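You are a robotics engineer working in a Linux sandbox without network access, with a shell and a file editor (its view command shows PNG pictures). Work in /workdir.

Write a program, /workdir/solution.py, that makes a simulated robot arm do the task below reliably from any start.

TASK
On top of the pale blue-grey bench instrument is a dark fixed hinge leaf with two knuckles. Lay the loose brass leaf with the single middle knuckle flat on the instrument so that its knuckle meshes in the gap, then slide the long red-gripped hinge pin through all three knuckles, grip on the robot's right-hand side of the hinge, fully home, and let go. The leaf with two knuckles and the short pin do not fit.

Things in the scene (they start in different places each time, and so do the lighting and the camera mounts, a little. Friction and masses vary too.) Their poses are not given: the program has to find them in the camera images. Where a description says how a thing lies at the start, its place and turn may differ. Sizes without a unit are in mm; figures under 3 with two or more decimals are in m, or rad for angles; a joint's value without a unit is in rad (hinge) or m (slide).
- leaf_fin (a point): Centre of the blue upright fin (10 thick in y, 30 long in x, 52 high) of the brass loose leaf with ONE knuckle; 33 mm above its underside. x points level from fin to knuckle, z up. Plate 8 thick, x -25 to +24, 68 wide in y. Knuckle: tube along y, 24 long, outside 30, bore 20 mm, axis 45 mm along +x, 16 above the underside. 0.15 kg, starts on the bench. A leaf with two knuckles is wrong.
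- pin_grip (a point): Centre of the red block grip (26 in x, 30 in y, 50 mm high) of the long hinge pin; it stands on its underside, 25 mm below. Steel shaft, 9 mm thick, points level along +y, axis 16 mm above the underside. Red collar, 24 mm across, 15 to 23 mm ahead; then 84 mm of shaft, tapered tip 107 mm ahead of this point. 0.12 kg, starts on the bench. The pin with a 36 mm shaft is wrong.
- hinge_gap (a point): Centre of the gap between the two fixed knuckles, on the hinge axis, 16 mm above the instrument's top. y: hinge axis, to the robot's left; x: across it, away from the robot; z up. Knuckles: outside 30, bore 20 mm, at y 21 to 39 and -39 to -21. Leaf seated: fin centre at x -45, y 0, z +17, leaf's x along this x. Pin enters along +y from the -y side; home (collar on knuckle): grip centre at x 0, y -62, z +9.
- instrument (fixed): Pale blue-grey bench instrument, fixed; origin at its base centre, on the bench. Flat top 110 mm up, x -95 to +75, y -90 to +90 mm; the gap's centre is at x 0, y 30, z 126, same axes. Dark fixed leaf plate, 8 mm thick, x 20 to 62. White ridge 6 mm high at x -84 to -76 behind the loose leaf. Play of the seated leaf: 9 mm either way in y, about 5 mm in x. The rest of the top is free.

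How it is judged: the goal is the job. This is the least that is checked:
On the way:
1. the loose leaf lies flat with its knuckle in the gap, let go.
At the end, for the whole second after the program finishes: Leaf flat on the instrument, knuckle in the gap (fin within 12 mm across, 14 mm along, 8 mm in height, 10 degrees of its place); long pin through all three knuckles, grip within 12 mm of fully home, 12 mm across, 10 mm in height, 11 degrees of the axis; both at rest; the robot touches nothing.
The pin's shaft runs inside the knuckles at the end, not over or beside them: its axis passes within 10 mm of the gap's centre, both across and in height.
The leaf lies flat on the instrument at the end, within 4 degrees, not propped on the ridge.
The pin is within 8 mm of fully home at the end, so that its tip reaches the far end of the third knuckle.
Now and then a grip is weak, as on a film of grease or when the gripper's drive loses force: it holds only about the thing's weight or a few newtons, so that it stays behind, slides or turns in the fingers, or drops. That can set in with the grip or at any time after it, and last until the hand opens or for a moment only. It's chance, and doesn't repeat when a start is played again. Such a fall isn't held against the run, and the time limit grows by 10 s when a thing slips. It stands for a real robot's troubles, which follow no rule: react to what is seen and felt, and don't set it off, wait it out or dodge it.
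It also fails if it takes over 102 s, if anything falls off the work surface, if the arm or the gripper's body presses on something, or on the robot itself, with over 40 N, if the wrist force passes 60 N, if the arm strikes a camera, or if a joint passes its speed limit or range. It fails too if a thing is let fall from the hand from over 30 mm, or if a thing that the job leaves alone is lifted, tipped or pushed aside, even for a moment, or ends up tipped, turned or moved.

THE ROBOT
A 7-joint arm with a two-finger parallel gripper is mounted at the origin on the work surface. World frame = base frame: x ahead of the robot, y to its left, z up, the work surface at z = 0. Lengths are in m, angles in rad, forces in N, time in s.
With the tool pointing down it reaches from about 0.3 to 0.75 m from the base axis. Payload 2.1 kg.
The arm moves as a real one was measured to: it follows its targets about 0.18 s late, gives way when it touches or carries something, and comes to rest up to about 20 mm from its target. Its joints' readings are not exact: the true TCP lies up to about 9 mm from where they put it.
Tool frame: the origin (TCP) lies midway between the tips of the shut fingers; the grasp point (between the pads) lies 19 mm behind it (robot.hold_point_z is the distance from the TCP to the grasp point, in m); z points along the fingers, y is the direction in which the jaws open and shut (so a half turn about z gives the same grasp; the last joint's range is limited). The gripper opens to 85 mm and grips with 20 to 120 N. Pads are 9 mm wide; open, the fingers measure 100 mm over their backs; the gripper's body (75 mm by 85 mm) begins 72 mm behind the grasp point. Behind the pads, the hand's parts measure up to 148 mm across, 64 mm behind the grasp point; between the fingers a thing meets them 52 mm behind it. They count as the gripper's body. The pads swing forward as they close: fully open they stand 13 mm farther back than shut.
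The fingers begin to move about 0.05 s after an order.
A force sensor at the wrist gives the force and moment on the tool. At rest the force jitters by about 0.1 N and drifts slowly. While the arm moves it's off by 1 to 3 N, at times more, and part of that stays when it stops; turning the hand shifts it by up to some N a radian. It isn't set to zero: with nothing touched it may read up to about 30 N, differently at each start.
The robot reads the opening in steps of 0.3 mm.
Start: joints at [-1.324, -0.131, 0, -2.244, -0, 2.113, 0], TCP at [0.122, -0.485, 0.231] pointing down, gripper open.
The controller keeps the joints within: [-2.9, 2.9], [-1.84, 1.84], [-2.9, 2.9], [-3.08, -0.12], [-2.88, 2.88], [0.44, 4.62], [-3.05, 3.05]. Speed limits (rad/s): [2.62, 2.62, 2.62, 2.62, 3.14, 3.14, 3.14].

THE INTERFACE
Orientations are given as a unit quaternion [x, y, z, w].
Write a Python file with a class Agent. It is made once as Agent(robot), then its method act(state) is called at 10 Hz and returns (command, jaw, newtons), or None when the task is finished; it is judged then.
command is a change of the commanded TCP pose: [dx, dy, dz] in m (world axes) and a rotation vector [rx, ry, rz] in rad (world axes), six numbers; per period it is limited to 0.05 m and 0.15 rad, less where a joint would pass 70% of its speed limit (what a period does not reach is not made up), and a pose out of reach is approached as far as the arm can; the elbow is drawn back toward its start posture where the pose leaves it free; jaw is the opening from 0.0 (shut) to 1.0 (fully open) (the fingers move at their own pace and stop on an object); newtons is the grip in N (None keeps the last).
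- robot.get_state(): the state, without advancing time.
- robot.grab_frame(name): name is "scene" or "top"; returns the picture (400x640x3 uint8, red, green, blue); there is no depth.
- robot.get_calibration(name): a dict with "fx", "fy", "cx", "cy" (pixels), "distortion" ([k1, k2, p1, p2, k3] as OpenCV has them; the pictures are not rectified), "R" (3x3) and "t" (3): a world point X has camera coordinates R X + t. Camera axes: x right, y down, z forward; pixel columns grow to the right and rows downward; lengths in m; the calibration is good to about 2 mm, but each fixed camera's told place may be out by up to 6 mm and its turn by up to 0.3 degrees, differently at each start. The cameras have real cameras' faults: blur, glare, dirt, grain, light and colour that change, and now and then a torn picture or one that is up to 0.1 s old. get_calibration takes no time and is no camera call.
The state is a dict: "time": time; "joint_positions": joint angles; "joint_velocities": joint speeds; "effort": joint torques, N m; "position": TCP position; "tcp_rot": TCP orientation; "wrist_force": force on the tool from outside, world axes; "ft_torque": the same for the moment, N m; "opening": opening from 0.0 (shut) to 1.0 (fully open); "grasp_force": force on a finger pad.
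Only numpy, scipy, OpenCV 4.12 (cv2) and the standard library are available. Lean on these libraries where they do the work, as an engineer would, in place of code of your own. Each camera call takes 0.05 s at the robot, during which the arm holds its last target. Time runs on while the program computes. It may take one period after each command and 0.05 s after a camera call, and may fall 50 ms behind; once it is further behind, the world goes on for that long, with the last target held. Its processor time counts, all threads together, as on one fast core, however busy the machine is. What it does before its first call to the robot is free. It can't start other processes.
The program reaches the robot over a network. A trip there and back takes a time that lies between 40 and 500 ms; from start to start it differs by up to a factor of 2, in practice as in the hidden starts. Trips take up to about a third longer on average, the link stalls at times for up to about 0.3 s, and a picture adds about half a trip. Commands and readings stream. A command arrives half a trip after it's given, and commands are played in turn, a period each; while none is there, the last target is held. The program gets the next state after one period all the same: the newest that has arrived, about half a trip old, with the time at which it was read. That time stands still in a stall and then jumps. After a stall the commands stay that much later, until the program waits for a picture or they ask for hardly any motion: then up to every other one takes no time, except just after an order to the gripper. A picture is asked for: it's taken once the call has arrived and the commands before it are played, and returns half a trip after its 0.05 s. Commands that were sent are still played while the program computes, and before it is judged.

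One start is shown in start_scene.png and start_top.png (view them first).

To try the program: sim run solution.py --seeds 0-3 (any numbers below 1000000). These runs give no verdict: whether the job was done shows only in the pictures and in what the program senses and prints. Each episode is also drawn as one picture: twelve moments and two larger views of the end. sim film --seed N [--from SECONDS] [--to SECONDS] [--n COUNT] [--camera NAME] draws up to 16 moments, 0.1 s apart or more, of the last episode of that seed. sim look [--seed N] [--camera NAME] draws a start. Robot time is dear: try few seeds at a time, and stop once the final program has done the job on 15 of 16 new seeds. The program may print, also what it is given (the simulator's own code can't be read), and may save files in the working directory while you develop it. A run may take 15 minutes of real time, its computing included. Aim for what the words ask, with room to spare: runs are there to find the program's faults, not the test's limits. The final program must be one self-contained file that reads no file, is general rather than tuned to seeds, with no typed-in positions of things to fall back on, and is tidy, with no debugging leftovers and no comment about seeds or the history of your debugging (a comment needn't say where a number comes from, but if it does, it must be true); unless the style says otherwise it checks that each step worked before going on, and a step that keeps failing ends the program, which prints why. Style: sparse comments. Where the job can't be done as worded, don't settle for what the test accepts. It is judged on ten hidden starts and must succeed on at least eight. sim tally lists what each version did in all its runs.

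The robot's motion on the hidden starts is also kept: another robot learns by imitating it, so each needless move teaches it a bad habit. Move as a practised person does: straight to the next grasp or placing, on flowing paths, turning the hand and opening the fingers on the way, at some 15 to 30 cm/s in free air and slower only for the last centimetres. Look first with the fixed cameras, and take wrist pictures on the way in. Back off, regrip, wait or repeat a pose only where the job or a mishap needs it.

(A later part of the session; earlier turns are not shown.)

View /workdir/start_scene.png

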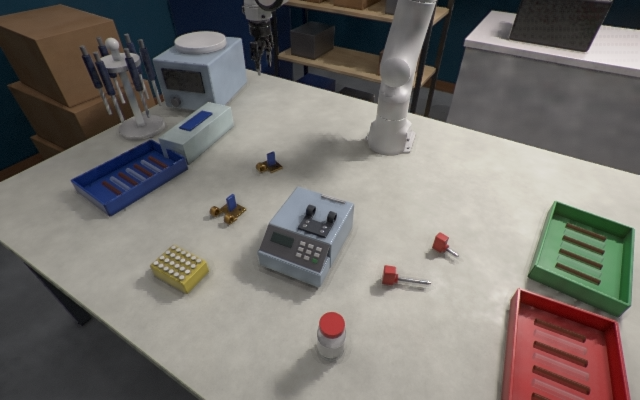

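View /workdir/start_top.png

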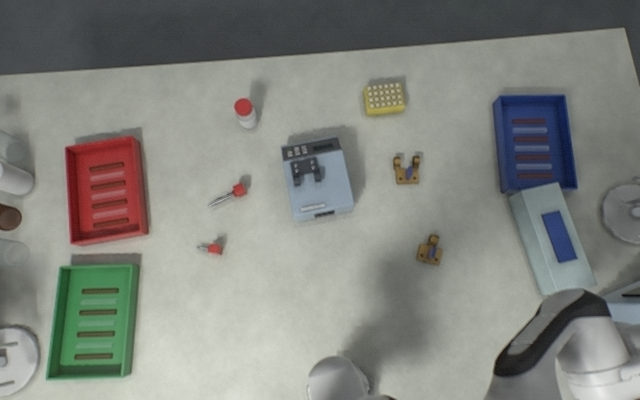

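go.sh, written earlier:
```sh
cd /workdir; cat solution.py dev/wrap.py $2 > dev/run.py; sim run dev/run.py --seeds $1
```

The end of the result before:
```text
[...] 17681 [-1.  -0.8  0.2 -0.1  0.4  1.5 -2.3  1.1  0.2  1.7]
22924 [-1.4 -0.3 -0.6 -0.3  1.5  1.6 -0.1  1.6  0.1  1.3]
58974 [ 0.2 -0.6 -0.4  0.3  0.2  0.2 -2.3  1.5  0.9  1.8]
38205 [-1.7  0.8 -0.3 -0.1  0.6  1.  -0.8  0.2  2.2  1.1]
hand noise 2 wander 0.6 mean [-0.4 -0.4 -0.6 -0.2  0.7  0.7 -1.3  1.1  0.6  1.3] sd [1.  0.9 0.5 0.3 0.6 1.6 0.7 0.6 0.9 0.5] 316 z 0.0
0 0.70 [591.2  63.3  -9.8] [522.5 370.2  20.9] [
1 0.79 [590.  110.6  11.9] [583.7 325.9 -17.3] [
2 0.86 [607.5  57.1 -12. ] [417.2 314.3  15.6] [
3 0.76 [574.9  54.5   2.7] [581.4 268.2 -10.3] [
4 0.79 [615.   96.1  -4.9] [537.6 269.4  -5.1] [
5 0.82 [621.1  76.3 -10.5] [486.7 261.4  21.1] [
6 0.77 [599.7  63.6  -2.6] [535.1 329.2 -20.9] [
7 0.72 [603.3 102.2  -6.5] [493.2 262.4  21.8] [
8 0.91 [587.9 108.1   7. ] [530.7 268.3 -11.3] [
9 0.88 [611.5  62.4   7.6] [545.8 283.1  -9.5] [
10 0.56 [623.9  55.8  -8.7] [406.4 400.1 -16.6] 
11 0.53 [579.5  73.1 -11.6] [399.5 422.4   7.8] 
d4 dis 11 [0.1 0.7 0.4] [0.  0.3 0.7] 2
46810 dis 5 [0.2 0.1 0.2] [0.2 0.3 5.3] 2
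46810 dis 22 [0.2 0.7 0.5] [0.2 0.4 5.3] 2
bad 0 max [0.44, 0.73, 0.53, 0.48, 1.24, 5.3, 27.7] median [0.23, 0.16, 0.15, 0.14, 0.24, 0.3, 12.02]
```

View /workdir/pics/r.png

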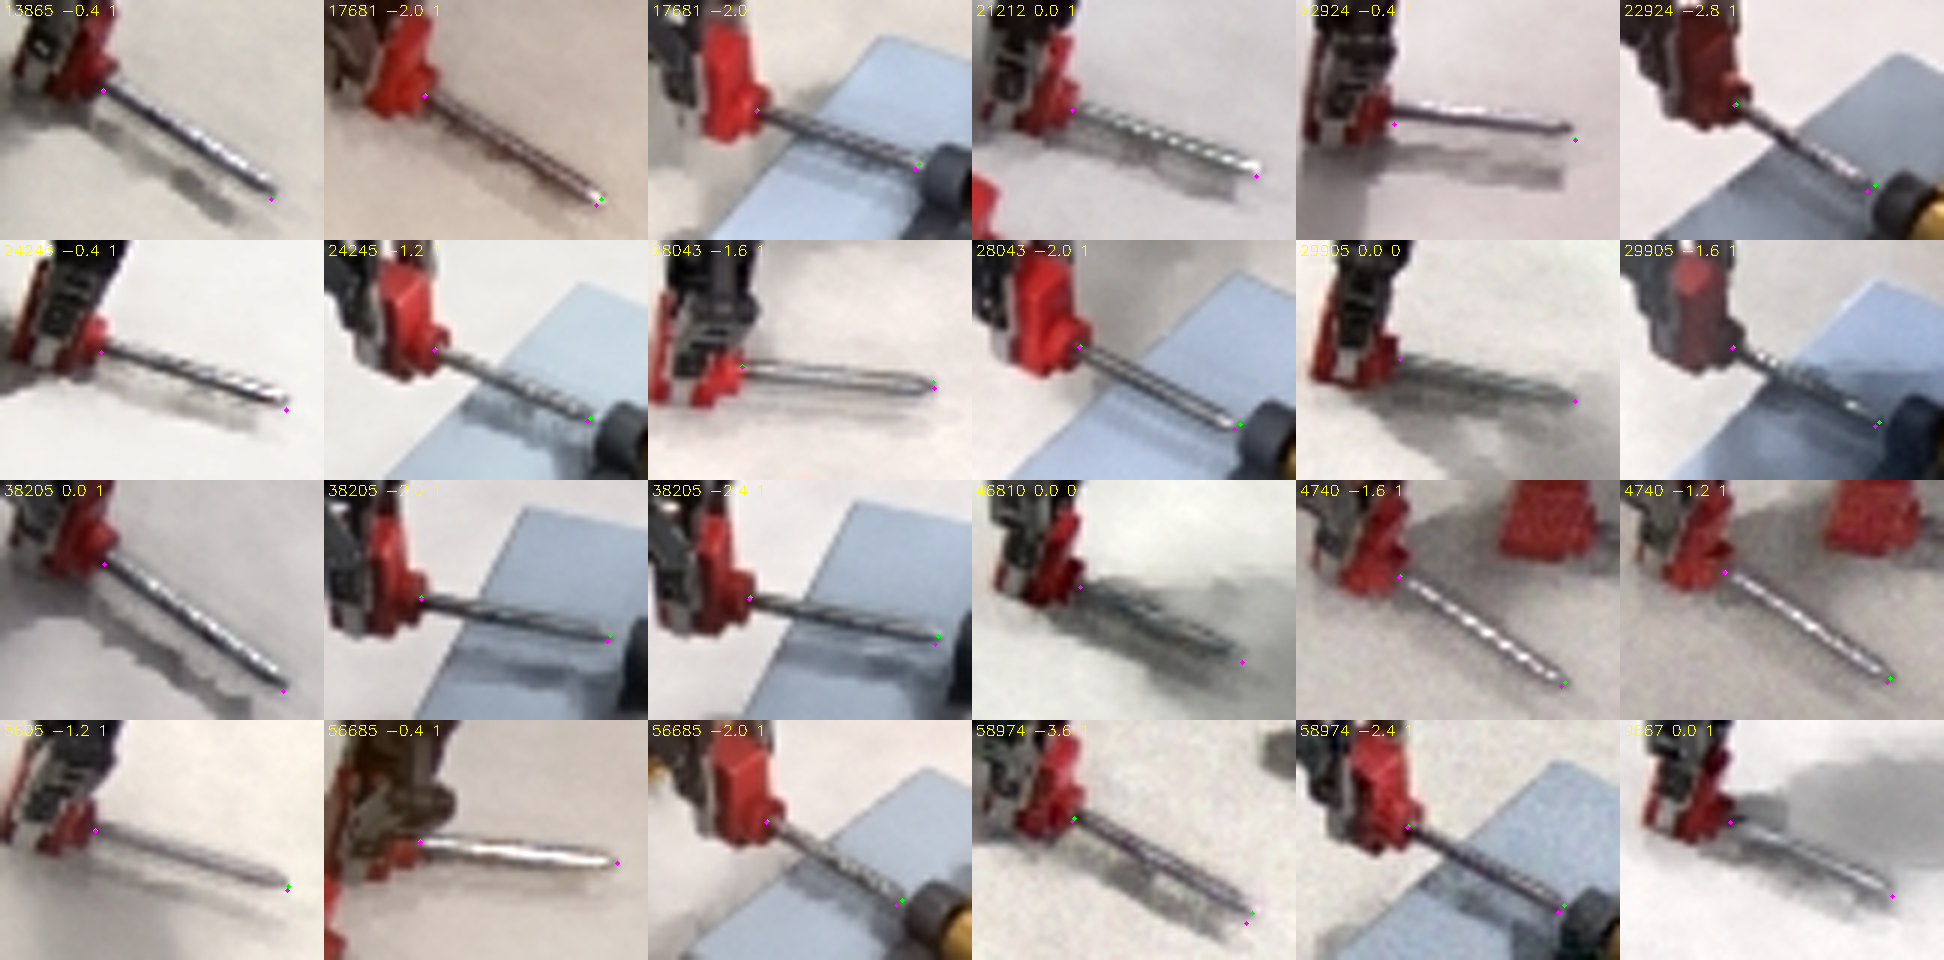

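```bash
cd /workdir; sed -i 's/\[0.014\] \* len(axes)/[0.018] * len(axes)/' solution.py; md5sum solution.py; sim run solution.py --seeds 300-303
```

```text
359f0135c485bda684274840e9b04cec  solution.py
seed 300: ran (23.78 s, 0.48 s of it while the program computed)
  peaks (forces smoothed over 0.04 s; joint_speed as a share of its limit): {'wrist_N': 7.04, 'joint_speed': 0.34}
  printed:
    Done. Across and along the hinge, the leaf is [1.8 0.3] mm and the pin [2.3 0.8] mm off.
seed 301: ran (93.96 s, 3.32 s of it while the program computed)
  peaks (forces smoothed over 0.04 s; joint_speed as a share of its limit): {'wrist_N': 9.22, 'joint_speed': 0.32}
  printed:
    Mishap with the pin: it has turned or slid in the fingers.
    Mishap with the pin: it has turned or slid in the fingers.
    Mishap with the pin: it has turned or slid in the fingers.
    Mishap with the pin: it has turned or slid in the fingers.
    Mishap with the pin: it has turned or slid in the fingers.
    Mishap with the pin: it has turned or slid in the fingers.
    Mishap with the pin: it has turned or slid in the fingers.
    Mishap with the pin: it has turned or slid in the fingers.
    Stopped: the pin keeps going wrong
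seed 302: ran (23.93 s, 0.65 s of it while the program computed)
  peaks (forces smoothed over 0.04 s; joint_speed as a share of its limit): {'wrist_N': 6.88, 'joint_speed': 0.31}
  printed:
    Done. Across and along the hinge, the leaf is [-0.2  0.3] mm and the pin [0.7 0.2] mm off.
seed 303: ran (23.92 s, 0.63 s of it while the program computed)
  peaks (forces smoothed over 0.04 s; joint_speed as a share of its limit): {'wrist_N': 7.08, 'joint_speed': 0.31}
  printed:
    Done. Across and along the hinge, the leaf is [3.7 2.1] mm and the pin [ 2.4 -1.6] mm off.
seed 300 drawn, picture: /workdir/pics/film_76_300.png
seed 301 drawn, picture: /workdir/pics/film_76_301.png
seed 302 drawn, picture: /workdir/pics/film_76_302.png
seed 303 drawn, picture: /workdir/pics/film_76_303.png
4 run
```

```bash
cd /workdir; cat > /tmp/x.py <<'E'

_W=Agent
class Agent(_W):
    def recover(s,part):
        raise Failure('dev stop')
        yield
E
bash dev/go.sh 301 /tmp/x.py | cut -c1-200 | tee /tmp/o; cd dev; K=$(grep -o 'log [0-9]*' /tmp/o | cut -c5-); OMP_NUM_THREADS=1 python3 - $K <<'E'
from replay import *
d,a=start(sys.argv[1]);T=[]
for p in [d['pics'][0]]+d['pics'][-3:]:
    u,w=a.cameras['scene'].project(apply(a.hinge,mm(0,-125,25)))[0].astype(int);T.append(cv2.resize(p[1][w-42:w+30,u-38:u+38,::-1],None,fx=6,fy=6,interpolation=cv2.INTER_CUBIC))
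F=[]
for im,dr,tr in d['fits'][-2:]:
    x=np.hstack([unopp(im),unopp(dr)]);c=np.zeros((90,152,3),np.uint8);x=x[-90:,:152];c[:len(x),:x.shape[1]]=x;F.append(cv2.resize(c,None,fx=6,fy=6,interpolation=cv2.INTER_CUBIC))
cv2.imwrite('../pics/r.png',np.vstack([np.hstack(T),np.hstack(F)]))
E
```

View /workdir/pics/r.png

```text
seed 301: ran (21.03 s, 1.73 s of it while the program computed)
  peaks (forces smoothed over 0.04 s; joint_speed as a share of its limit): {'wrist_N': 5.16, 'joint_speed': 0.32}
  printed:
    7.0 fit m0.88 hue0.04 dpart [-1.3  2.  -0.4  1.2] dhand [ 1.9 -2.4  0.2] at [-127.8 -219.3  -93.5   -0.     0.   -32.7] 0.07s
    7.2 fit m0.87 hue0.05 dpart [-1.4  2.5 -0.7  0.6] dhand [ 1.7 -2.5  0.3] at [-127.7 -218.8  -93.8   -0.     0.   -34.5] 0.07s
    7.5 fit m0.88 hue0.03 dpart [-1.1  2.7 -1.1  0.8] dhand [ 2.  -2.7  0.3] at [-127.3 -218.7  -94.2   -0.     0.   -34.7] 0.08s
        no resting fit
    10.1 fit m0.93 hue0.28 dpart [-0.2 -0.   0.3  0.7] dhand [ 1.6 -2.  -0.6] at [-46.3  -0.3  53.9   0.   -0.7  -0. ] 0.06s
        res [-0.   0.3  0.7  0.2 -2.3 -1.3] sd [0.9 0.9 1.9 1.8 2.1 2.1] surprise 1.0 cl 0.0 -> [-46.6  -0.7  53.6   0.   -0.2   0.1] h [ -5.9  -0.1 -10.5] [-0.   0.1  0. ]
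    11.5 touch -0.1 [-43.9  -0.3  16.8   0.1  -0.1   0.2] h [ -5.9  -0.1 -10.5] [-0.   0.1  0. ] e [-4.9  0.9 -2.7  2.3 11.1 -2.4]
    12.1 fit m0.94 hue0.25 dpart [-0.6 -0.2  0.   0.4] dhand [ 0.7 -0.9 -0.2] at [-44.4  -0.3  17.    0.    0.    0.5] 0.05s
    15.7 fit m0.85 hue0.38 dpart [-0.9  0.1  0.8  0. ] dhand [-1.8 -2.   2. ] at [ -52.1  213.5 -100.7   -0.    -0.1    9.9] 0.05s
        res [ 0.1  1.2 -0.2 -1.8  2.8] sd [1.  1.3 1.  2.1 2.3] surprise 1.1 cl 0.0 -> [ -53.1  213.5 -101.8    0.     0.     9.2] h [  0.8   0.  -11. ] [ 0.   0.  -0.1]
    19.1 fit m0.52 hue0.03 dpart [ 0.1  1.2 -1.   0. ] dhand [ 1.5  0.1 -1.4] at [   0.5 -154.8   13.5   -3.8    0.2   -1.5] 0.06s
    19.3 fit m0.53 hue0.04 dpart [-0.3  0.9 -0.4  0. ] dhand [ 1.7 -0.2 -1.4] at [   0.1 -155.4   14.1   -3.8    0.1   -1.9] 0.05s
    19.6 fit m0.54 hue0.04 dpart [-0.3  1.2 -0.7  0. ] dhand [ 2.1 -0.2 -1.6] at [   0.2 -154.8   13.8   -3.8    0.1   -1.5] 0.10s
    Mishap with the pin: it has turned or slid in the fingers.
    Stopped: dev stop
    log 11933
seed 301 drawn, picture: /workdir/pics/film_77_301.png
1 run
```

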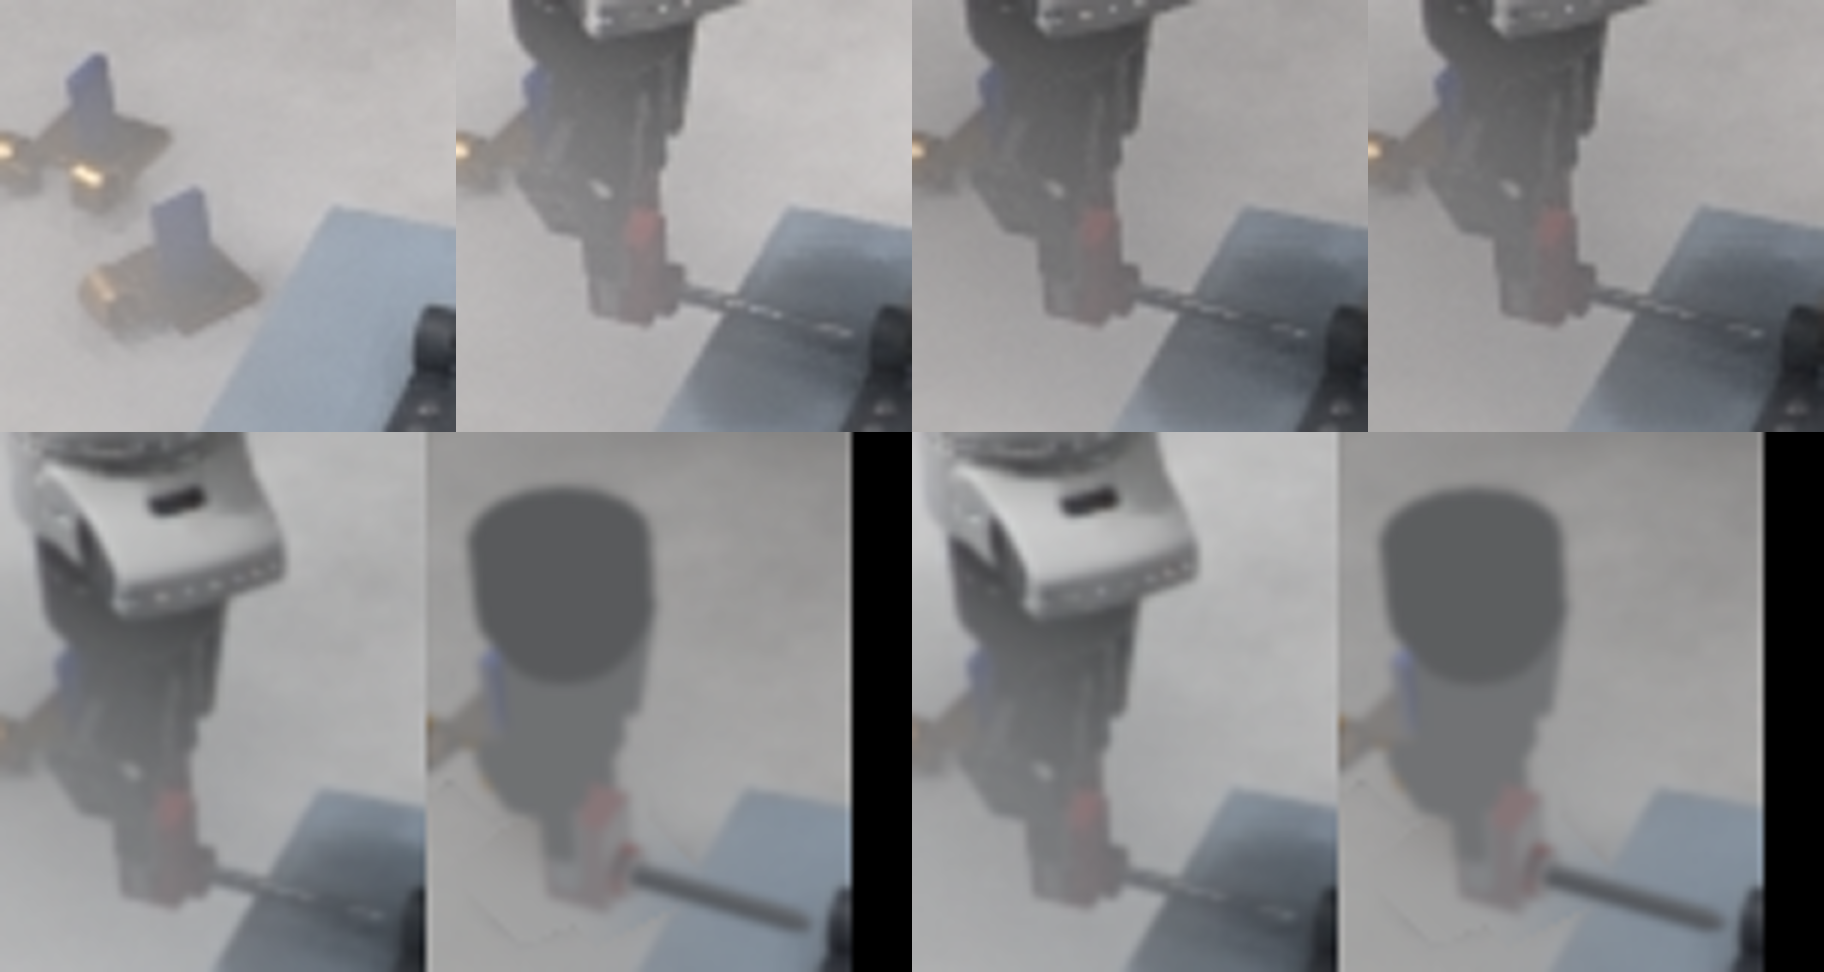

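```bash
cd /workdir/dev && export OMP_NUM_THREADS=1 && cat > /tmp/p.py <<'E'
from ed import *
rep("""    def score(self):
        return self.match() * min(self.hue() / 0.07, 1)

""","")
rep("""    return np.mean([patch.score() for patch in patches]), T
""","""    return np.mean([patch.match() for patch in patches]) * min(max(patch.hue() for patch in patches) / 0.1, 1), T
""")
rep("return patch.score(), T, hand, covariance","return patch.match() * min(patch.hue() / 0.03, 1), T, hand, covariance")
rep("""        if match < GOOD_MATCH:
            return False
        aligned""","""        if match < FAIR_MATCH:
            return False
        aligned""")
sub('''        """Measure where the hand and its load are."""''',"        across, hand_across =",'''        """Measure where the hand and its load are; if the picture is unclear and no slip was felt, go by feel."""
        for _ in range(2):
            view = self.look('scene', self.held)
            match, T, seen_hand, covariance, axes = self.fit_held(view, resting)
            off = between(self.carried(), T)
            if match > FAIR_MATCH and (resting or norm(axes @ off[3:]) < self.held.turn_limit):
                break
        else:
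            seen_turned = match > FAIR_MATCH and self.held.regrasps < 2
            if not resting and (self.grip_faltered or seen_turned):
                self.held.regrasps += 1
                raise Mishap('it has turned or slid in the fingers')
            return
''')
rep("""    pose: np.ndarray = None
""","""    pose: np.ndarray = None
    regrasps: int = 0
""")
rep("""            if self.firm():
                self.loaded = True
""","""            if self.firm():
                self.loaded, self.grip_faltered = True, False
""")
save()
E
PYTHONPATH=. python3 /tmp/p.py; sed -i 's/,316,21886)/,316,21886,6842,2863,11933)/' allstarts.py; cat > smudge.py <<'E'
from allstarts import *
exec(open('stress.py').read().split('g=np')[0])
def smudge(im,uv,alpha=.72,s=25):
    y,x=np.mgrid[:400,:640];w=(alpha*np.exp(-((x-uv[0])**2+(y-uv[1])**2)/(2*s*s)))[...,None]
    col=np.median(im[150:300,200:450].reshape(-1,3),0)*.92;n=np.random.default_rng(0).normal(0,1.6,im.shape)
    return np.clip(im*(1-w)+col*w+n*w,0,255).astype(np.uint8)
if __name__=='__main__':
 n=sys.argv[1];tot=bad=0
 for s in starts():
    r=R3(s[1],s[2]);a=Agent(r);a.survey()
    if r.n>2:print(s[0],'clean needs',r.n)
    for what,P in (('hinge',a.hinge[:3,3]),('leaf',a.leaf.pose[:3,3]),('pin',apply(a.pin.pose,mm(0,35,0)))):
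        b=Agent(R3(s[1],dict(s[2],**{n:smudge(s[2][n],a.cameras[n].project(P)[0])})));tot+=1
        try:b.survey()
        except Failure as e: print(n,s[0],what,e);bad+=1;continue
        pr=((a.hinge,b.hinge),(a.leaf.pose,b.leaf.pose),(a.pin.pose,b.pin.pose))
        px=[norm(a.cameras['scene'].project(A[:3,3])-b.cameras['scene'].project(B[:3,3])) for A,B in pr];ya=[np.degrees(abs(between(A,B)[5])) for A,B in pr]
        if max(px)>.9 or max(ya)>4: print(n,s[0],what,np.round(px,2),np.round(ya,1));bad+=1
 print(n,bad,'of',tot)
E
(python3 smudge.py scene > /tmp/s0 2>&1 & python3 smudge.py top > /tmp/s1 2>&1; wait); cat /tmp/s0 /tmp/s1
```

```text
scene d0 leaf could not find the leaf
scene d1 leaf could not find the leaf
scene d3 leaf could not find the leaf
scene d4 leaf could not find the leaf
scene d5 leaf could not find the leaf
scene d6 leaf could not find the leaf
scene d8 leaf could not find the leaf
scene d11 leaf could not find the leaf
scene 46810 leaf could not find the leaf
scene 21212 leaf could not find the leaf
scene 24245 leaf could not find the leaf
scene 17878 leaf could not find the leaf
scene 21886 leaf could not find the leaf
scene 6842 leaf could not find the leaf
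Traceback (most recent call last):
  File "/workdir/dev/smudge.py", line 10, in <module>
    r=R3(s[1],s[2]);a=Agent(r);a.survey()
                               ~~~~~~~~^^
  File "/workdir/solution.py", line 967, in survey
    raise Failure('could not find the ' + ' or the '.join(missing) if missing else 'the cameras disagree')
solution.Failure: could not find the leaf
top 46810 pin [0.  0.  0.1] [0.  0.  6.7]
top 17878 leaf could not find the leaf
Traceback (most recent call last):
  File "/workdir/dev/smudge.py", line 10, in <module>
    r=R3(s[1],s[2]);a=Agent(r);a.survey()
                               ~~~~~~~~^^
  File "/workdir/solution.py", line 967, in survey
    raise Failure('could not find the ' + ' or the '.join(missing) if missing else 'the cameras disagree')
solution.Failure: could not find the leaf
```

```bash
cd /workdir/dev && export OMP_NUM_THREADS=1 && cat > sm2.py <<'E'
from smudge import *
for s in starts()[:9]+starts()[-1:]:
    V=views(s);L=find_leaves(V)
    if s[0]!=11933:
        P=L[0][1][0][:3,3];im=dict(s[2],scene=smudge(s[2]['scene'],V[0].camera.project(P)[0]));V=views((0,s[1],im))
    else: P=np.array([.47,-.13,.033])
    pts=blobs(V,LEAF_MARKS,0,.015);d=norm(pts[:,:2]-P[:2],axis=1)*1e3;pt=pts[np.argmin(d)]+33*MM*Z
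    print(s[0],d.round(),'top only',(norm(blobs(V[1:],LEAF_MARKS,0,.1)[:,:2]-P[:2],axis=1)*1e3).round(),end=' ')
    for sh in (LEAF,WRONG_LEAF):
        sc,ps=best_turn(V,sh,pt,20);print('| %.2f'%sc,[round(fit_each([v],sh,[T])[0].item(),2) for v,T in zip(V,ps)],end=' ')
    print()
E
python3 sm2.py
```

```text
d0 [219.] top only [216.  19. 371.] | 0.77 [0.84, 0.63] | 0.95 [0.97, 0.91] 
d1 [238.] top only [237.  12.] | 0.75 [0.82, 0.67] | 0.93 [0.96, 0.92] 
d2 [177.  15.] top only [ 15. 171.] | 0.93 [0.93, 0.92] | 0.78 [0.76, 0.63] 
d3 [163.] top only [163.   9.] | 0.77 [0.83, 0.69] | 0.95 [0.96, 0.92] 
d4 [255.] top only [  9. 255.] | 0.81 [0.82, 0.72] | 0.91 [0.96, 0.94] 
d5 [165. 289. 190. 190.] top only [165. 272. 192.  20.] | 0.75 [0.78, 0.64] | 0.90 [0.93, 0.93] 
d6 [243. 391.] top only [243. 389. 335.   5.] | 0.76 [0.76, 0.73] | 0.87 [0.94, 0.94] 
d7 [135.   9.] top only [ 11. 130. 235.] | 0.93 [0.96, 0.94] | 0.74 [0.76, 0.69] 
d8 [170. 326. 458. 351.] top only [326. 172. 316.  13.] | 0.74 [0.77, 0.69] | 0.88 [0.93, 0.95] 
11933 [336. 429. 156. 504.] top only [429.  74. 170. 336.] | 0.70 [0.74, 0.61] | 0.74 [0.94, 0.84]
```

```bash
cd /workdir/dev && export OMP_NUM_THREADS=1 && cat > /tmp/p.py <<'E'
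from ed import *
rep("np.sqrt(soften(plan, size / cell) + 1e-4)","np.sqrt(soften(plan, size / cell) + 0.004)")
rep("amount = -b - 0.12","amount = -b - 0.12 * np.clip(2 - 4 * light, 0.3, 1)") if 0 else None
rep("blobs(views, PIN_MARKS, 0, 0.2)","blobs(views, PIN_MARKS, 0, 0.1)")
save()
E
PYTHONPATH=. python3 /tmp/p.py; sed -i 's/alpha=.72/alpha=float(sys.argv[2]) if len(sys.argv)>2 else .72/' smudge.py; (python3 smudge.py scene > /tmp/s0 2>&1 & python3 smudge.py top > /tmp/s1 2>&1; wait); cat /tmp/s0 /tmp/s1; python3 - <<'E'
from allstarts import *
import time
for s in starts():
    V=views(s);t=time.process_time();L=find_leaves(V);P=find_pins(V);pts=blobs(V,LEAF_MARKS,0,.015)
    print(s[0],[l[0] for l in L],[bool(p[0]) for p in P],len(pts),len(blobs(V,PIN_MARKS,0,.1)),'%.2f'%(time.process_time()-t))
E
```

```text
scene d0 leaf could not find the leaf
scene d1 leaf could not find the leaf
scene d5 leaf could not find the leaf
scene d11 leaf could not find the leaf
scene 46810 leaf could not find the leaf
scene 17878 leaf could not find the leaf
scene 6842 leaf could not find the leaf
scene 11933 hinge could not find the leaf
scene 11933 leaf could not find the leaf
scene 11933 pin could not find the leaf
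scene 10 of 78
top 46810 pin [0.  0.  0.1] [0.  0.  6.7]
top 9462 leaf could not find the leaf
top 11933 leaf could not find the leaf
top 3 of 78
d0 [True, False] [True, True] 4 4 0.87
d1 [True, False] [True, False] 4 4 0.84
d2 [True, False] [True, False] 4 4 0.78
d3 [True, False] [True, False] 4 4 0.62
d4 [True, False] [True, False] 4 3 0.61
d5 [True, False] [True, False] 4 3 0.57
d6 [True, False] [True, False] 4 4 0.57
d7 [True, False] [True, False] 4 3 0.61
d8 [True, False] [True, False] 4 4 0.59
d9 [True, False] [True, False] 4 4 0.81
d10 [True, False] [True, False] 4 3 0.92
d11 [True, False] [True, False] 4 4 0.75
46810 [True, False] [True, False] 4 3 0.61
21212 [True, False] [True, False] 4 3 0.52
4740 [True, False] [True, False] 4 4 0.55
9667 [True, False] [True, False] 4 3 0.55
29905 [True, False] [True, False] 4 3 0.52
24245 [True, False] [True, False] 4 3 0.53
15300 [True, False] [True, False] 4 4 0.55
17878 [True, False] [True, False] 4 3 0.58
9462 [True, False] [True, False] 4 4 0.63
316 [True, False] [True, False] 4 3 0.54
21886 [True, False] [True, False] 4 3 0.59
6842 [True, False] [True, False] 4 3 0.55
2863 [True, False] [True, False] 4 3 0.54
11933 [True, False] [True, False] 4 4 0.61
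```

```bash
cd /workdir/dev && export OMP_NUM_THREADS=1 && cat > /tmp/p.py <<'E'
from ed import *
rep("def blobs(views, marks, level, faintest):","def blobs(views, marks, level, faintest, count=4):")
rep("np.argsort(-score.flat[peaks])][:4]]","np.argsort(-score.flat[peaks])][:count]]")
rep("def find_leaves(views):","def find_leaves(views, count):")
rep("blobs(views, LEAF_MARKS, 0, 0.015)","blobs(views, LEAF_MARKS, 0, 0.005, count)")
rep("""        for _ in range(4):
            self.cameras =""","""        for candidates in (4, 10, 20, 20):
            self.cameras =""")
rep("find_leaves(views), find_pins","find_leaves(views, candidates), find_pins")
save()
E
PYTHONPATH=. python3 /tmp/p.py; (python3 smudge.py scene > /tmp/s0 2>&1 & python3 smudge.py top > /tmp/s1 2>&1; wait); cat /tmp/s0 /tmp/s1; (python3 smudge.py scene .82 > /tmp/s0 2>&1 & python3 stress.py 1 > /tmp/s1 2>&1; wait); cat /tmp/s0 /tmp/s1
```

```text
scene 11933 leaf could not find the leaf
scene 1 of 78
top 46810 pin [0.  0.  0.1] [0.  0.  6.7]
top 1 of 78
scene 11933 leaf could not find the leaf
scene 1 of 78
d4 dis 26 [0.1 0.7 0.1] [0.2 0.  0.1] 2
d10 dis 29 [0.3 0.7 0.2] [0.1 0.  0.5] 2
21886 dis 4 [0.5 0.3 0.9] [0.4 0.8 0. ] 2
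2863 dis 28 [0.5 0.8 0.3] [0.1 0.1 0.5] 2
bad 0 max [0.53, 0.85, 0.92, 0.42, 1.01, 1.8, 31.16] median [0.25, 0.17, 0.18, 0.13, 0.23, 0.3, 12.99]
```

```bash
cd /workdir/dev && export OMP_NUM_THREADS=1 && cat > sm3.py <<'E'
import sys;K=sys.argv[1:];sys.argv=sys.argv[:1]
from smudge import *
from replay import R
of=Agent.fit_with_hand;LOG=[]
def fw(s,*a):
    r=of(s,*a);LOG.append(round(float(r[0]),2));return r
Agent.fit_with_hand=fw
class RR(R):
    def grab_frame(s,n):
        s.cur=s.d['pics'][s.i];s.i+=s.adv;return smudge(s.cur[1],s.uv) if n=='scene' and s.uv is not None else s.cur[1]
for k in K:
  ref=None
  for where in (None,mm(-30,0,20),mm(0,-62,10),mm(0,-140,15)):
    d,a0=start(k);r=RR(d);r.adv=1;r.uv=None if where is None else a0.cameras['scene'].project(apply(a0.hinge,where))[0];a=Agent(r);a.survey();L=d['log'];r.adv=0;LOG.clear();o=[];ok=[]
    for r.i in range(2,len(d['pics'])):
        n,f_,st,i=d['pics'][r.i];w=L[i-1]['w'];part=a.leaf if 'lay_leaf' in w else a.pin;a.state=st;a.servo=Servo(st['joint_positions']);a.aim=a.hand()
        if 'pick' in w:
            g,a.width=min([(gg@fl,wd) for gg,wd in part.grasps for fl in (np.eye(4),HALF_TURN)],key=lambda q:norm(between(a.hand(),part.pose@q[0])[3:]))
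            a.held,T=part,inv(a.hand())@part.pose;a.belief.take(nudge(T,np.r_[0,0,0,-between(inv(g),T)[3]*X]));a.look_in_hand(True);a.learn_level(part.pose[2,3]-part.height)
        elif st['grasp_force']>3:
            try:a.look_in_hand()
            except Mishap:ok.append('MISHAP')
            if part is a.pin:o.append(apply(a.at_hinge(a.carried()),PIN_TIP)*1e3)
        else:
            a.state=[l['st'] for l in L[:i] if l['st']['grasp_force']>30][-1]
            if part is a.leaf:a.learn_level(TOP)
            part.pose=a.carried();a.held=None;ok.append(bool(a.see_at_rest(part) and (a.leaf_seated() if part is a.leaf else a.pin_home())))
            if part is a.pin:ok.append(bool(a.see_at_rest(a.pin)));break
    ref=o[0] if ref is None else ref
    print(k,where if where is None else where*1e3,ok,'tip diff',o[0]-ref,LOG)
E
python3 sm3.py 316 6842 2863 9462 56685 58974
```

```text
316 None [True, True, True] tip diff [0. 0. 0.] [0.96, 0.95, 0.95, 0.9, 0.95, 0.93, 0.93]
316 [-30.   0.  20.] [True, True, True] tip diff [-0.1 -0.1  0.3] [0.96, 0.93, 0.92, 0.89, 0.96, 0.92, 0.92]
316 [  0. -62.  10.] [True, True, True] tip diff [-0.1  0.4  0.4] [0.96, 0.94, 0.94, 0.9, 0.95, 0.9, 0.9]
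316 [   0. -140.   15.] [True, True, True] tip diff [ 0.4  1.3 -0.3] [0.95, 0.95, 0.95, 0.9, 0.89, 0.9, 0.9]
6842 None [True, True, True] tip diff [0. 0. 0.] [0.92, 0.91, 0.91, 0.86, 0.76, 0.88, 0.88]
6842 [-30.   0.  20.] [True, True, True] tip diff [-2.8  0.4  1.1] [0.92, 0.88, 0.87, 0.86, 0.81, 0.86, 0.86]
6842 [  0. -62.  10.] [True, True, True] tip diff [-0.5 -0.1  0. ] [0.92, 0.88, 0.89, 0.86, 0.86, 0.82, 0.82]
Traceback (most recent call last):
  File "/workdir/dev/sm3.py", line 14, in <module>
    d,a0=start(k);r=RR(d);r.adv=1;r.uv=None if where is None else a0.cameras['scene'].project(apply(a0.hinge,where))[0];a=Agent(r);a.survey();L=d['log'];r.adv=0;LOG.clear();o=[];ok=[]
                                                                                                                                   ~~~~~~~~^^
  File "/workdir/solution.py", line 967, in survey
    raise Failure('could not find the ' + ' or the '.join(missing) if missing else 'the cameras disagree')
solution.Failure: could not find the leaf
```

```bash
cd /workdir/dev && export OMP_NUM_THREADS=1 && sed -i "s/s.cur=s.d\['pics'\]\[s.i\];s.i+=s.adv;/s.cur=s.d['pics'][int(n=='top') if s.adv else s.i];/" sm3.py && python3 sm3.py 6842 2863 9462 56685 58974 2>&1 | grep -v None; cd ..; awk 'length>120' solution.py; sed -n '/    def look_in_hand/,/    def see_at_rest/p' solution.py
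```

```text
6842 [-30.   0.  20.] [True, True, True] tip diff [-2.8  0.4  1.1] [0.92, 0.88, 0.87, 0.86, 0.81, 0.86, 0.86]
6842 [  0. -62.  10.] [True, True, True] tip diff [-0.5 -0.1  0. ] [0.92, 0.88, 0.89, 0.86, 0.86, 0.82, 0.82]
6842 [   0. -140.   15.] [True, True, True] tip diff [ 0.9  1.  -0.4] [0.9, 0.9, 0.91, 0.86, 0.61, 0.61, 0.86, 0.87]
2863 [-30.   0.  20.] [True, True, True] tip diff [-0.1  0.3  0. ] [0.97, 0.9, 0.93, 0.9, 0.95, 0.96, 0.96]
2863 [  0. -62.  10.] [True, True, True] tip diff [ 0.3 -0.1  0.1] [0.97, 0.94, 0.94, 0.9, 0.95, 0.95, 0.95]
2863 [   0. -140.   15.] [True, True, True] tip diff [ 0.1  0.2 -0. ] [0.96, 0.96, 0.96, 0.9, 0.88, 0.94, 0.95]
9462 [-30.   0.  20.] [True, True, True] tip diff [-0.3 -0.   0.1] [0.93, 0.93, 0.88, 0.91, 0.83, 0.89, 0.89]
9462 [  0. -62.  10.] [True, True, True] tip diff [0.1 0.5 0.1] [0.93, 0.93, 0.9, 0.91, 0.85, 0.85, 0.85]
9462 [   0. -140.   15.] [True, True, True] tip diff [1.2 1.5 0.4] [0.91, 0.94, 0.91, 0.91, 0.72, 0.87, 0.87]
56685 [-30.   0.  20.] [True, True, True] tip diff [-0.7  0.   0.4] [0.96, 0.93, 0.93, 0.89, 0.96, 0.93, 0.93]
56685 [  0. -62.  10.] [True, True, True] tip diff [-0.3  0.   0.2] [0.96, 0.94, 0.94, 0.89, 0.97, 0.91, 0.91]
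56685 [   0. -140.   15.] [True, True, True] tip diff [ 0.4  0.5 -0.1] [0.95, 0.95, 0.95, 0.89, 0.87, 0.92, 0.91]
58974 [-30.   0.  20.] [True, True, True] tip diff [-0.1  0.   0.2] [0.94, 0.91, 0.93, 0.89, 0.96, 0.93, 0.93]
58974 [  0. -62.  10.] [True, True, True] tip diff [-0.4 -0.2  0.5] [0.94, 0.92, 0.94, 0.89, 0.96, 0.92, 0.92]
58974 [   0. -140.   15.] [True, True, True] tip diff [0.  0.1 0.1] [0.94, 0.93, 0.95, 0.89, 0.87, 0.91, 0.91]
    def look_in_hand(self, resting=False):
        """Measure where the hand and its load are; if the picture is unclear and no slip was felt, go by feel."""
        for _ in range(2):
            view = self.look('scene', self.held)
            match, T, seen_hand, covariance, axes = self.fit_held(view, resting)
            off = between(self.carried(), T)
            if match > FAIR_MATCH and (resting or norm(axes @ off[3:]) < self.held.turn_limit):
                break
        else:
            seen_turned = match > FAIR_MATCH and self.held.regrasps < 2
            if not resting and (self.grip_faltered or seen_turned):
                self.held.regrasps += 1
                raise Mishap('it has turned or slid in the fingers')
            return
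        across, hand_across = view.camera.across(self.carried()[:3, 3]), view.camera.across(self.hand()[:3, 3])
        of_hand, of_part, of_turn = self.belief.effects(self.state['joint_positions'])
        H = np.vstack([across @ of_part, axes @ of_turn, hand_across @ of_hand])
        noise = 4 * covariance + np.diag([0.5 * MM] * 2 + [0.018] * len(axes) + [2 * MM] * 2) ** 2
        residual = np.r_[across @ off[:3], axes @ off[3:], hand_across @ between(self.hand(), seen_hand)[:3]]
        self.belief.wander(0.02 if self.held is self.pin and not resting else 0.003)
        slid = self.belief.surprise(H, residual, noise) > (4 if off[2] < 0 else 8)  # things slide down, not up
        if not resting and (self.grip_faltered or slid):
            self.belief.loosen(0.06 if self.grip_faltered else 0.02)
        self.grip_faltered = False
        self.learn(H, residual, noise)

    def see_at_rest(self, part):
```

```bash
cd /workdir; sed -i 's/"""Measure where the hand and its load are; if the picture is unclear and no slip was felt, go by feel."""/"""Measure where the hand and its load are. Where the picture is no help and no slip was felt, go by feel."""/' solution.py; md5sum solution.py; sim run solution.py --seeds 301,400-403
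```

```text
3b2e2f6700f9abd49ce931849e1a1f91  solution.py
seed 301: ran (23.77 s, 0.77 s of it while the program computed)
  peaks (forces smoothed over 0.04 s; joint_speed as a share of its limit): {'wrist_N': 7.1, 'joint_speed': 0.32}
  printed:
    Done. Across and along the hinge, the leaf is [ 3.6 -0.4] mm and the pin [ 0.9 -0.3] mm off.
seed 400: ran (24.57 s, 0.74 s of it while the program computed)
  peaks (forces smoothed over 0.04 s; joint_speed as a share of its limit): {'wrist_N': 7.4, 'joint_speed': 0.32}
  printed:
    Done. Across and along the hinge, the leaf is [4.  1.9] mm and the pin [ 0.8 -0.5] mm off.
seed 401: ran (23.47 s, 0.81 s of it while the program computed)
  peaks (forces smoothed over 0.04 s; joint_speed as a share of its limit): {'wrist_N': 5.86, 'joint_speed': 0.2}
  printed:
    Done. Across and along the hinge, the leaf is [ 4.1 -0.1] mm and the pin [ 2.3 -0.1] mm off.
seed 402: ran (26.32 s, 0.62 s of it while the program computed)
  peaks (forces smoothed over 0.04 s; joint_speed as a share of its limit): {'wrist_N': 7.28, 'joint_speed': 0.27}
  printed:
    Done. Across and along the hinge, the leaf is [3.5 1.5] mm and the pin [ 2.2 -0.1] mm off.
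seed 403: ran (24.2 s, 0.62 s of it while the program computed)
  peaks (forces smoothed over 0.04 s; joint_speed as a share of its limit): {'wrist_N': 9.24, 'joint_speed': 0.22}
  printed:
    Done. Across and along the hinge, the leaf is [ 3. -0.] mm and the pin [ 0.3 -1.3] mm off.
seed 301 drawn, picture: /workdir/pics/film_82_301.png
seed 400 drawn, picture: /workdir/pics/film_82_400.png
seed 401 drawn, picture: /workdir/pics/film_82_401.png
seed 402 drawn, picture: /workdir/pics/film_82_402.png
seed 403 drawn, picture: /workdir/pics/film_82_403.png
5 run
```

```bash
cd /workdir; sim run solution.py --seeds 404-407; python3 dev/endsheet.py $(seq 400 407)
```

View /workdir/pics/r.png

```text
seed 404: ran (25.52 s, 0.97 s of it while the program computed)
  peaks (forces smoothed over 0.04 s; joint_speed as a share of its limit): {'wrist_N': 7.94, 'joint_speed': 0.22}
  printed:
    Done. Across and along the hinge, the leaf is [2.6 0.2] mm and the pin [2.8 0.2] mm off.
seed 405: ran (23.99 s, 0.62 s of it while the program computed)
  peaks (forces smoothed over 0.04 s; joint_speed as a share of its limit): {'wrist_N': 5.68, 'joint_speed': 0.2}
  printed:
    Done. Across and along the hinge, the leaf is [-0.4 -0.8] mm and the pin [0.8 1.4] mm off.
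seed 406: ran (25.48 s, 0.62 s of it while the program computed)
  peaks (forces smoothed over 0.04 s; joint_speed as a share of its limit): {'wrist_N': 4.91, 'joint_speed': 0.3}
  printed:
    The grip on the pin is weak: gripping again.
    Done. Across and along the hinge, the leaf is [ 3.1 -0.6] mm and the pin [0.5 0.5] mm off.
seed 407: ran (25.23 s, 0.69 s of it while the program computed)
  peaks (forces smoothed over 0.04 s; joint_speed as a share of its limit): {'wrist_N': 6.84, 'joint_speed': 0.24}
  printed:
    Done. Across and along the hinge, the leaf is [ 3.2 -0.6] mm and the pin [ 0.3 -0.2] mm off.
seed 404 drawn, picture: /workdir/pics/film_86_404.png
seed 405 drawn, picture: /workdir/pics/film_86_405.png
seed 406 drawn, picture: /workdir/pics/film_86_406.png
seed 407 drawn, picture: /workdir/pics/film_86_407.png
4 run
```

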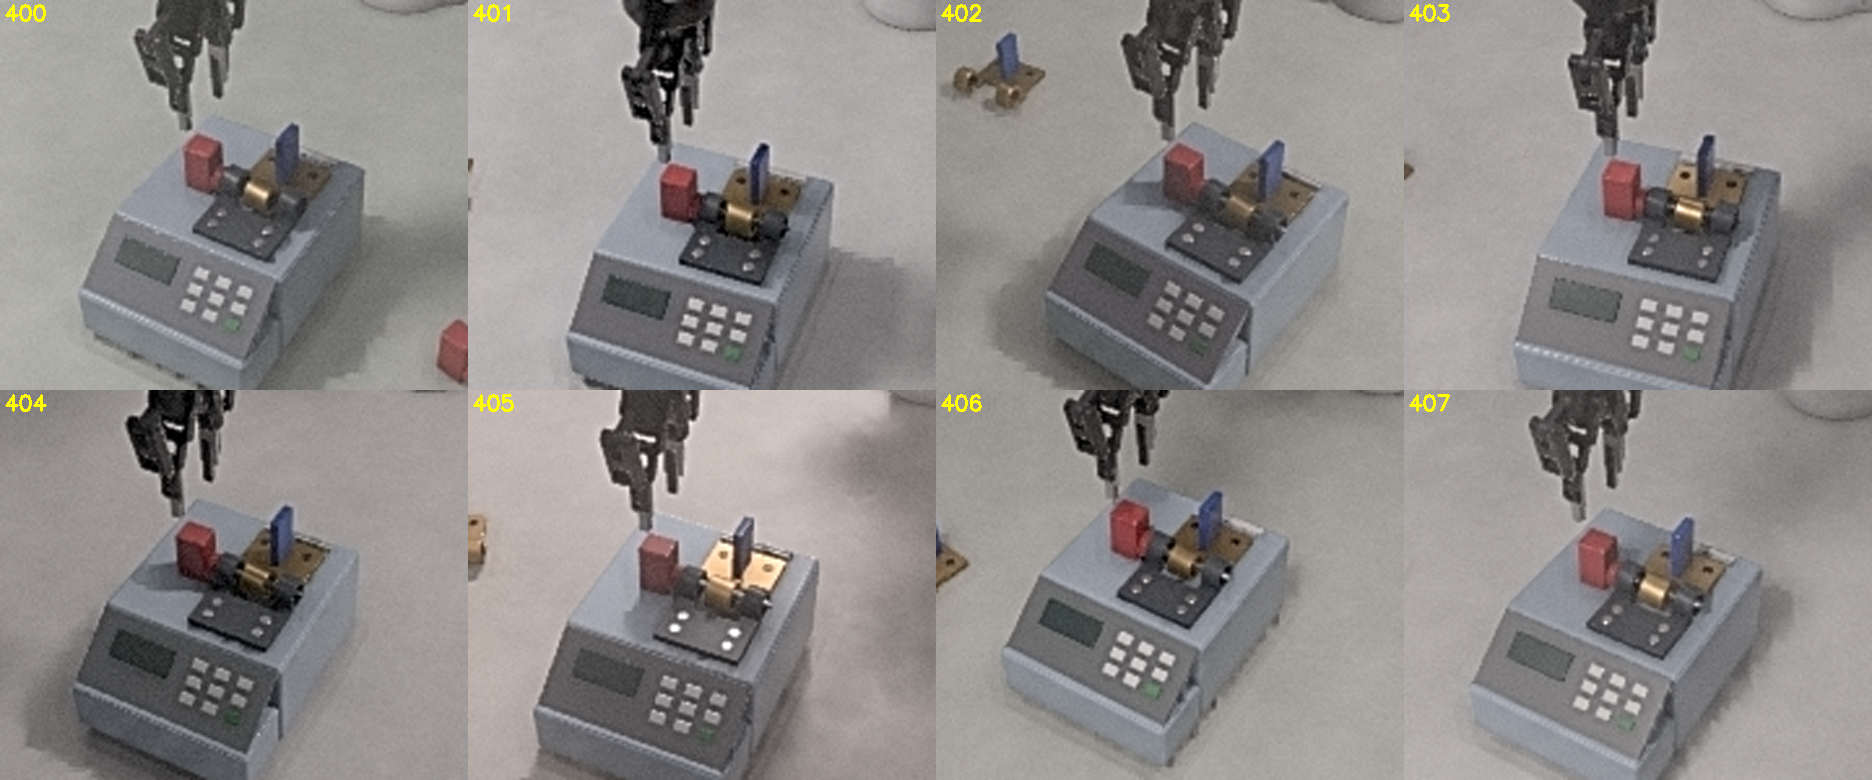

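```bash
cd /workdir; sim run solution.py --seeds 408-411
```

```text
seed 408: ran (25.61 s, 0.75 s of it while the program computed)
  peaks (forces smoothed over 0.04 s; joint_speed as a share of its limit): {'wrist_N': 8.06, 'joint_speed': 0.32}
  printed:
    Done. Across and along the hinge, the leaf is [3.  0.2] mm and the pin [2.1 0.6] mm off.
seed 409: ran (24.71 s, 0.76 s of it while the program computed)
  peaks (forces smoothed over 0.04 s; joint_speed as a share of its limit): {'wrist_N': 8.32, 'joint_speed': 0.22}
  printed:
    Done. Across and along the hinge, the leaf is [-0.5  0.5] mm and the pin [1.2 0.6] mm off.
seed 410: ran (24.74 s, 0.71 s of it while the program computed)
  peaks (forces smoothed over 0.04 s; joint_speed as a share of its limit): {'wrist_N': 7.6, 'joint_speed': 0.31}
  printed:
    Done. Across and along the hinge, the leaf is [1.  0.7] mm and the pin [ 1.3 -1.4] mm off.
seed 411: ran (25.27 s, 0.93 s of it while the program computed)
  peaks (forces smoothed over 0.04 s; joint_speed as a share of its limit): {'wrist_N': 7.4, 'joint_speed': 0.25}
  printed:
    Done. Across and along the hinge, the leaf is [2.  0.3] mm and the pin [ 3.8 -0.4] mm off.
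seed 408 drawn, picture: /workdir/pics/film_90_408.png
seed 409 drawn, picture: /workdir/pics/film_90_409.png
seed 410 drawn, picture: /workdir/pics/film_90_410.png
seed 411 drawn, picture: /workdir/pics/film_90_411.png
4 run
```

```bash
cd /workdir; sim run solution.py --seeds 412-415; python3 dev/endsheet.py $(seq 408 415) 301; sim tally; md5sum solution.py; wc -l solution.py; grep -n 'open(\|pickle\|dbg\|seed' solution.py; grep -n '^import\|^from' solution.py
```

View /workdir/pics/r.png

```text
seed 412: ran (24.02 s, 0.88 s of it while the program computed)
  peaks (forces smoothed over 0.04 s; joint_speed as a share of its limit): {'wrist_N': 5.89, 'joint_speed': 0.29}
  printed:
    Done. Across and along the hinge, the leaf is [3.2 0.3] mm and the pin [1.8 1.3] mm off.
seed 413: ran (25.62 s, 0.82 s of it while the program computed)
  peaks (forces smoothed over 0.04 s; joint_speed as a share of its limit): {'wrist_N': 7.9, 'joint_speed': 0.34}
  printed:
    Done. Across and along the hinge, the leaf is [3.8 2.7] mm and the pin [ 2.3 -1.6] mm off.
seed 414: ran (34.58 s, 0.78 s of it while the program computed)
  peaks (forces smoothed over 0.04 s; joint_speed as a share of its limit): {'wrist_N': 9.87, 'joint_speed': 0.31}
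  printed:
    Mishap with the pin: it has turned or slid in the fingers.
    Done. Across and along the hinge, the leaf is [2.3 0.5] mm and the pin [1.5 0.3] mm off.
seed 415: ran (26.39 s, 0.7 s of it while the program computed)
  peaks (forces smoothed over 0.04 s; joint_speed as a share of its limit): {'wrist_N': 7.16, 'joint_speed': 0.26}
  printed:
    Done. Across and along the hinge, the leaf is [-0.3  0.6] mm and the pin [1.3 0.2] mm off.
seed 412 drawn, picture: /workdir/pics/film_94_412.png
seed 413 drawn, picture: /workdir/pics/film_94_413.png
seed 414 drawn, picture: /workdir/pics/film_94_414.png
seed 415 drawn, picture: /workdir/pics/film_94_415.png
4 run
versions 1-9: 38 runs
version 10, dev/run.py: 3 runs, on seeds 10-11,14; peak wrist force 20 N, highest fall 82 mm, largest shift of a thing to be left alone 0 mm
version 11, dev/run.py: 4 runs, on seeds 14,17-19; peak wrist force 11 N, highest fall 90 mm, largest shift of a thing to be left alone 0 mm
version 12, dev/run.py: 2 runs, on seeds 17,19; peak wrist force 7 N, highest fall 96 mm, largest shift of a thing to be left alone 0 mm
version 13, solution.py: 4 runs, on seeds 100-103; peak wrist force 11 N, highest fall 0 mm, largest shift of a thing to be left alone 0 mm
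version 14, dev/run.py: 1 runs, on seeds 100; peak wrist force 6 N, highest fall 0 mm, largest shift of a thing to be left alone 0 mm
version 15, solution.py: 8 runs, on seeds 104-111; peak wrist force 10 N, highest fall 1 mm, largest shift of a thing to be left alone 0 mm
version 16, dev/run.py: 1 runs, on seeds 110; peak wrist force 11 N, highest fall 0 mm, largest shift of a thing to be left alone 0 mm
version 17, solution.py: 9 runs, on seeds 110,200-207; peak wrist force 8 N, highest fall 0 mm, largest shift of a thing to be left alone 0 mm
version 18, dev/run.py: 2 runs, on seeds 200,204; peak wrist force 8 N, highest fall 0 mm, largest shift of a thing to be left alone 0 mm
version 19, solution.py: 4 runs, on seeds 300-303; peak wrist force 9 N, highest fall 0 mm, largest shift of a thing to be left alone 0 mm
version 20, dev/run.py: 1 runs, on seeds 301; peak wrist force 5 N, highest fall 0 mm, largest shift of a thing to be left alone 0 mm
version 21, solution.py as it stands: 17 runs, on seeds 301,400-415; peak wrist force 10 N, highest fall 0 mm, largest shift of a thing to be left alone 0 mm
3b2e2f6700f9abd49ce931849e1a1f91  solution.py
1407 solution.py
6:from collections import deque
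7:from dataclasses import dataclass
8:from functools import cached_property, lru_cache
9:from itertools import product
11:import cv2
12:import numpy as np
13:from scipy import ndimage
14:from scipy.optimize import least_squares
15:from scipy.spatial import ConvexHull
16:from scipy.spatial.transform import Rotation
```

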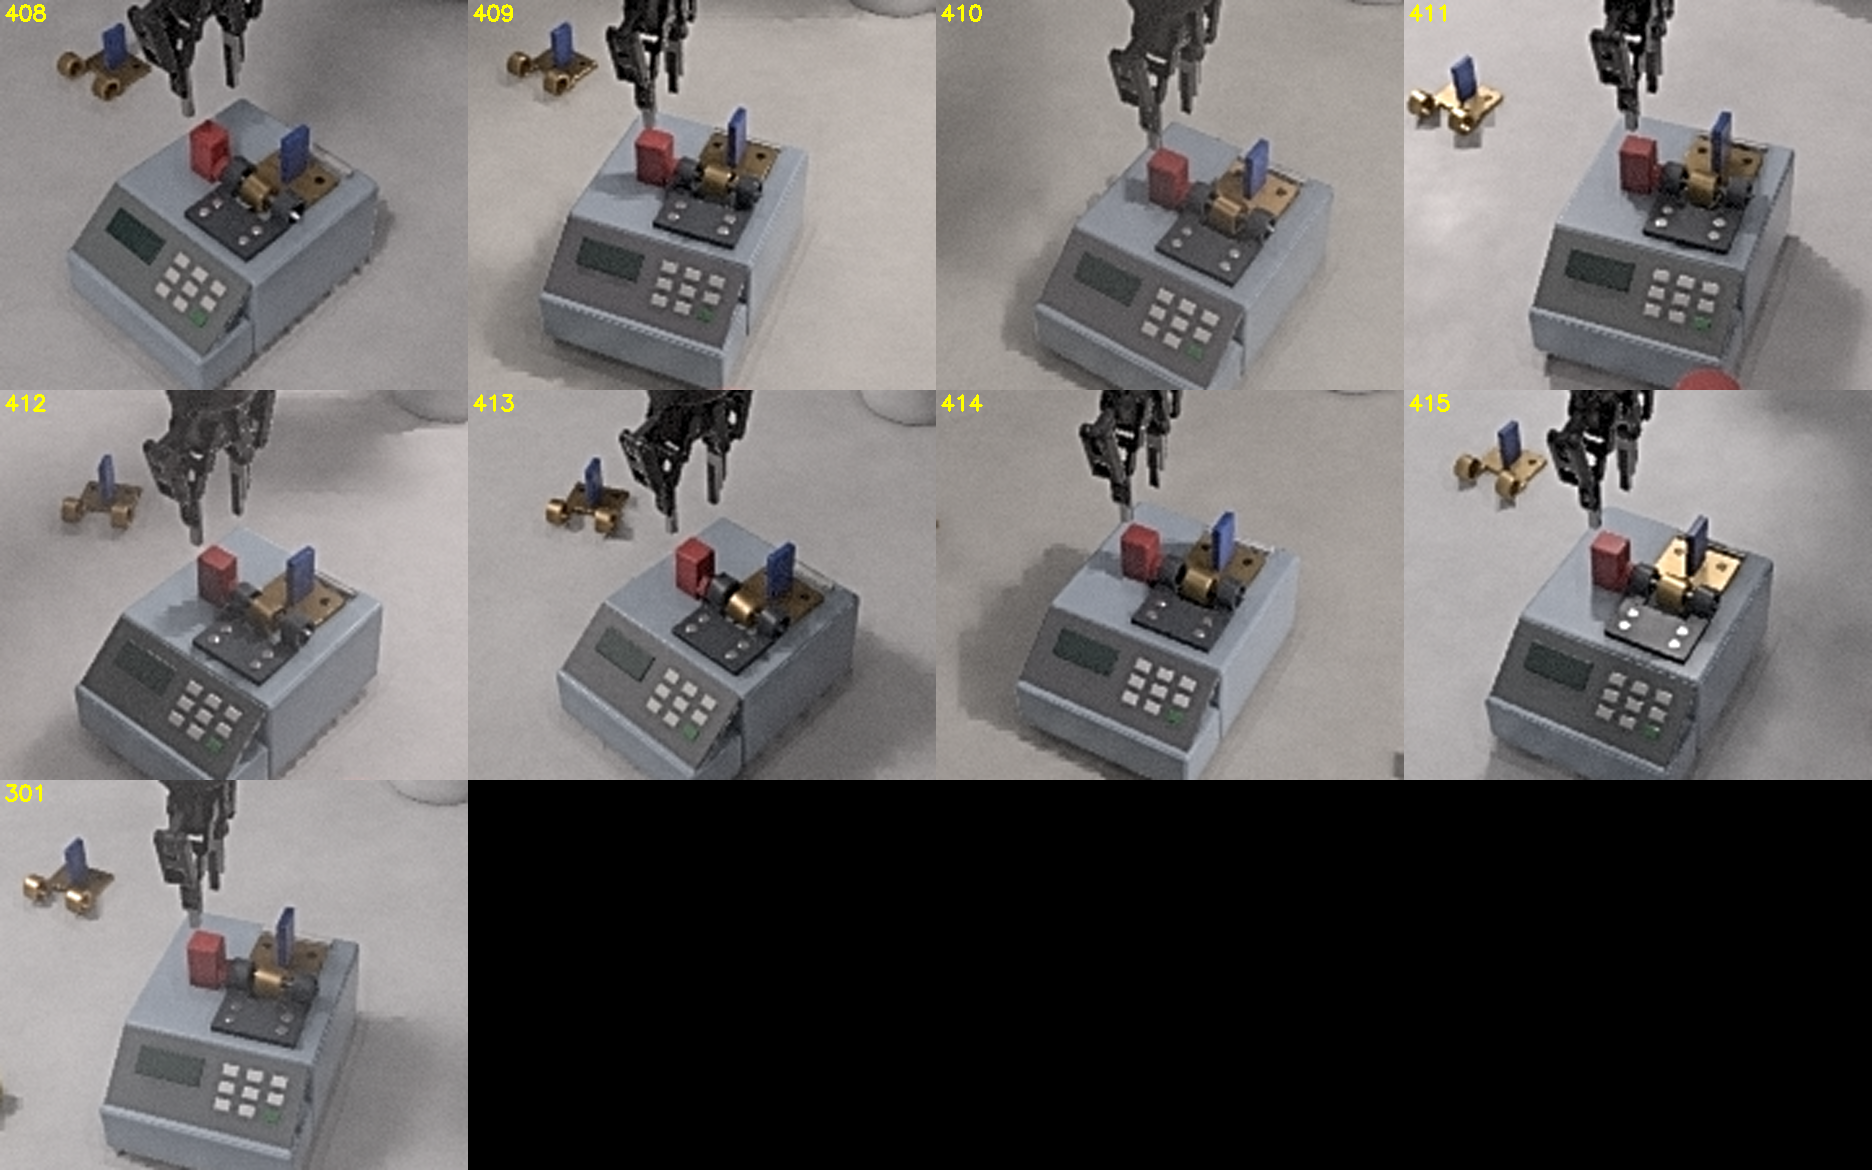

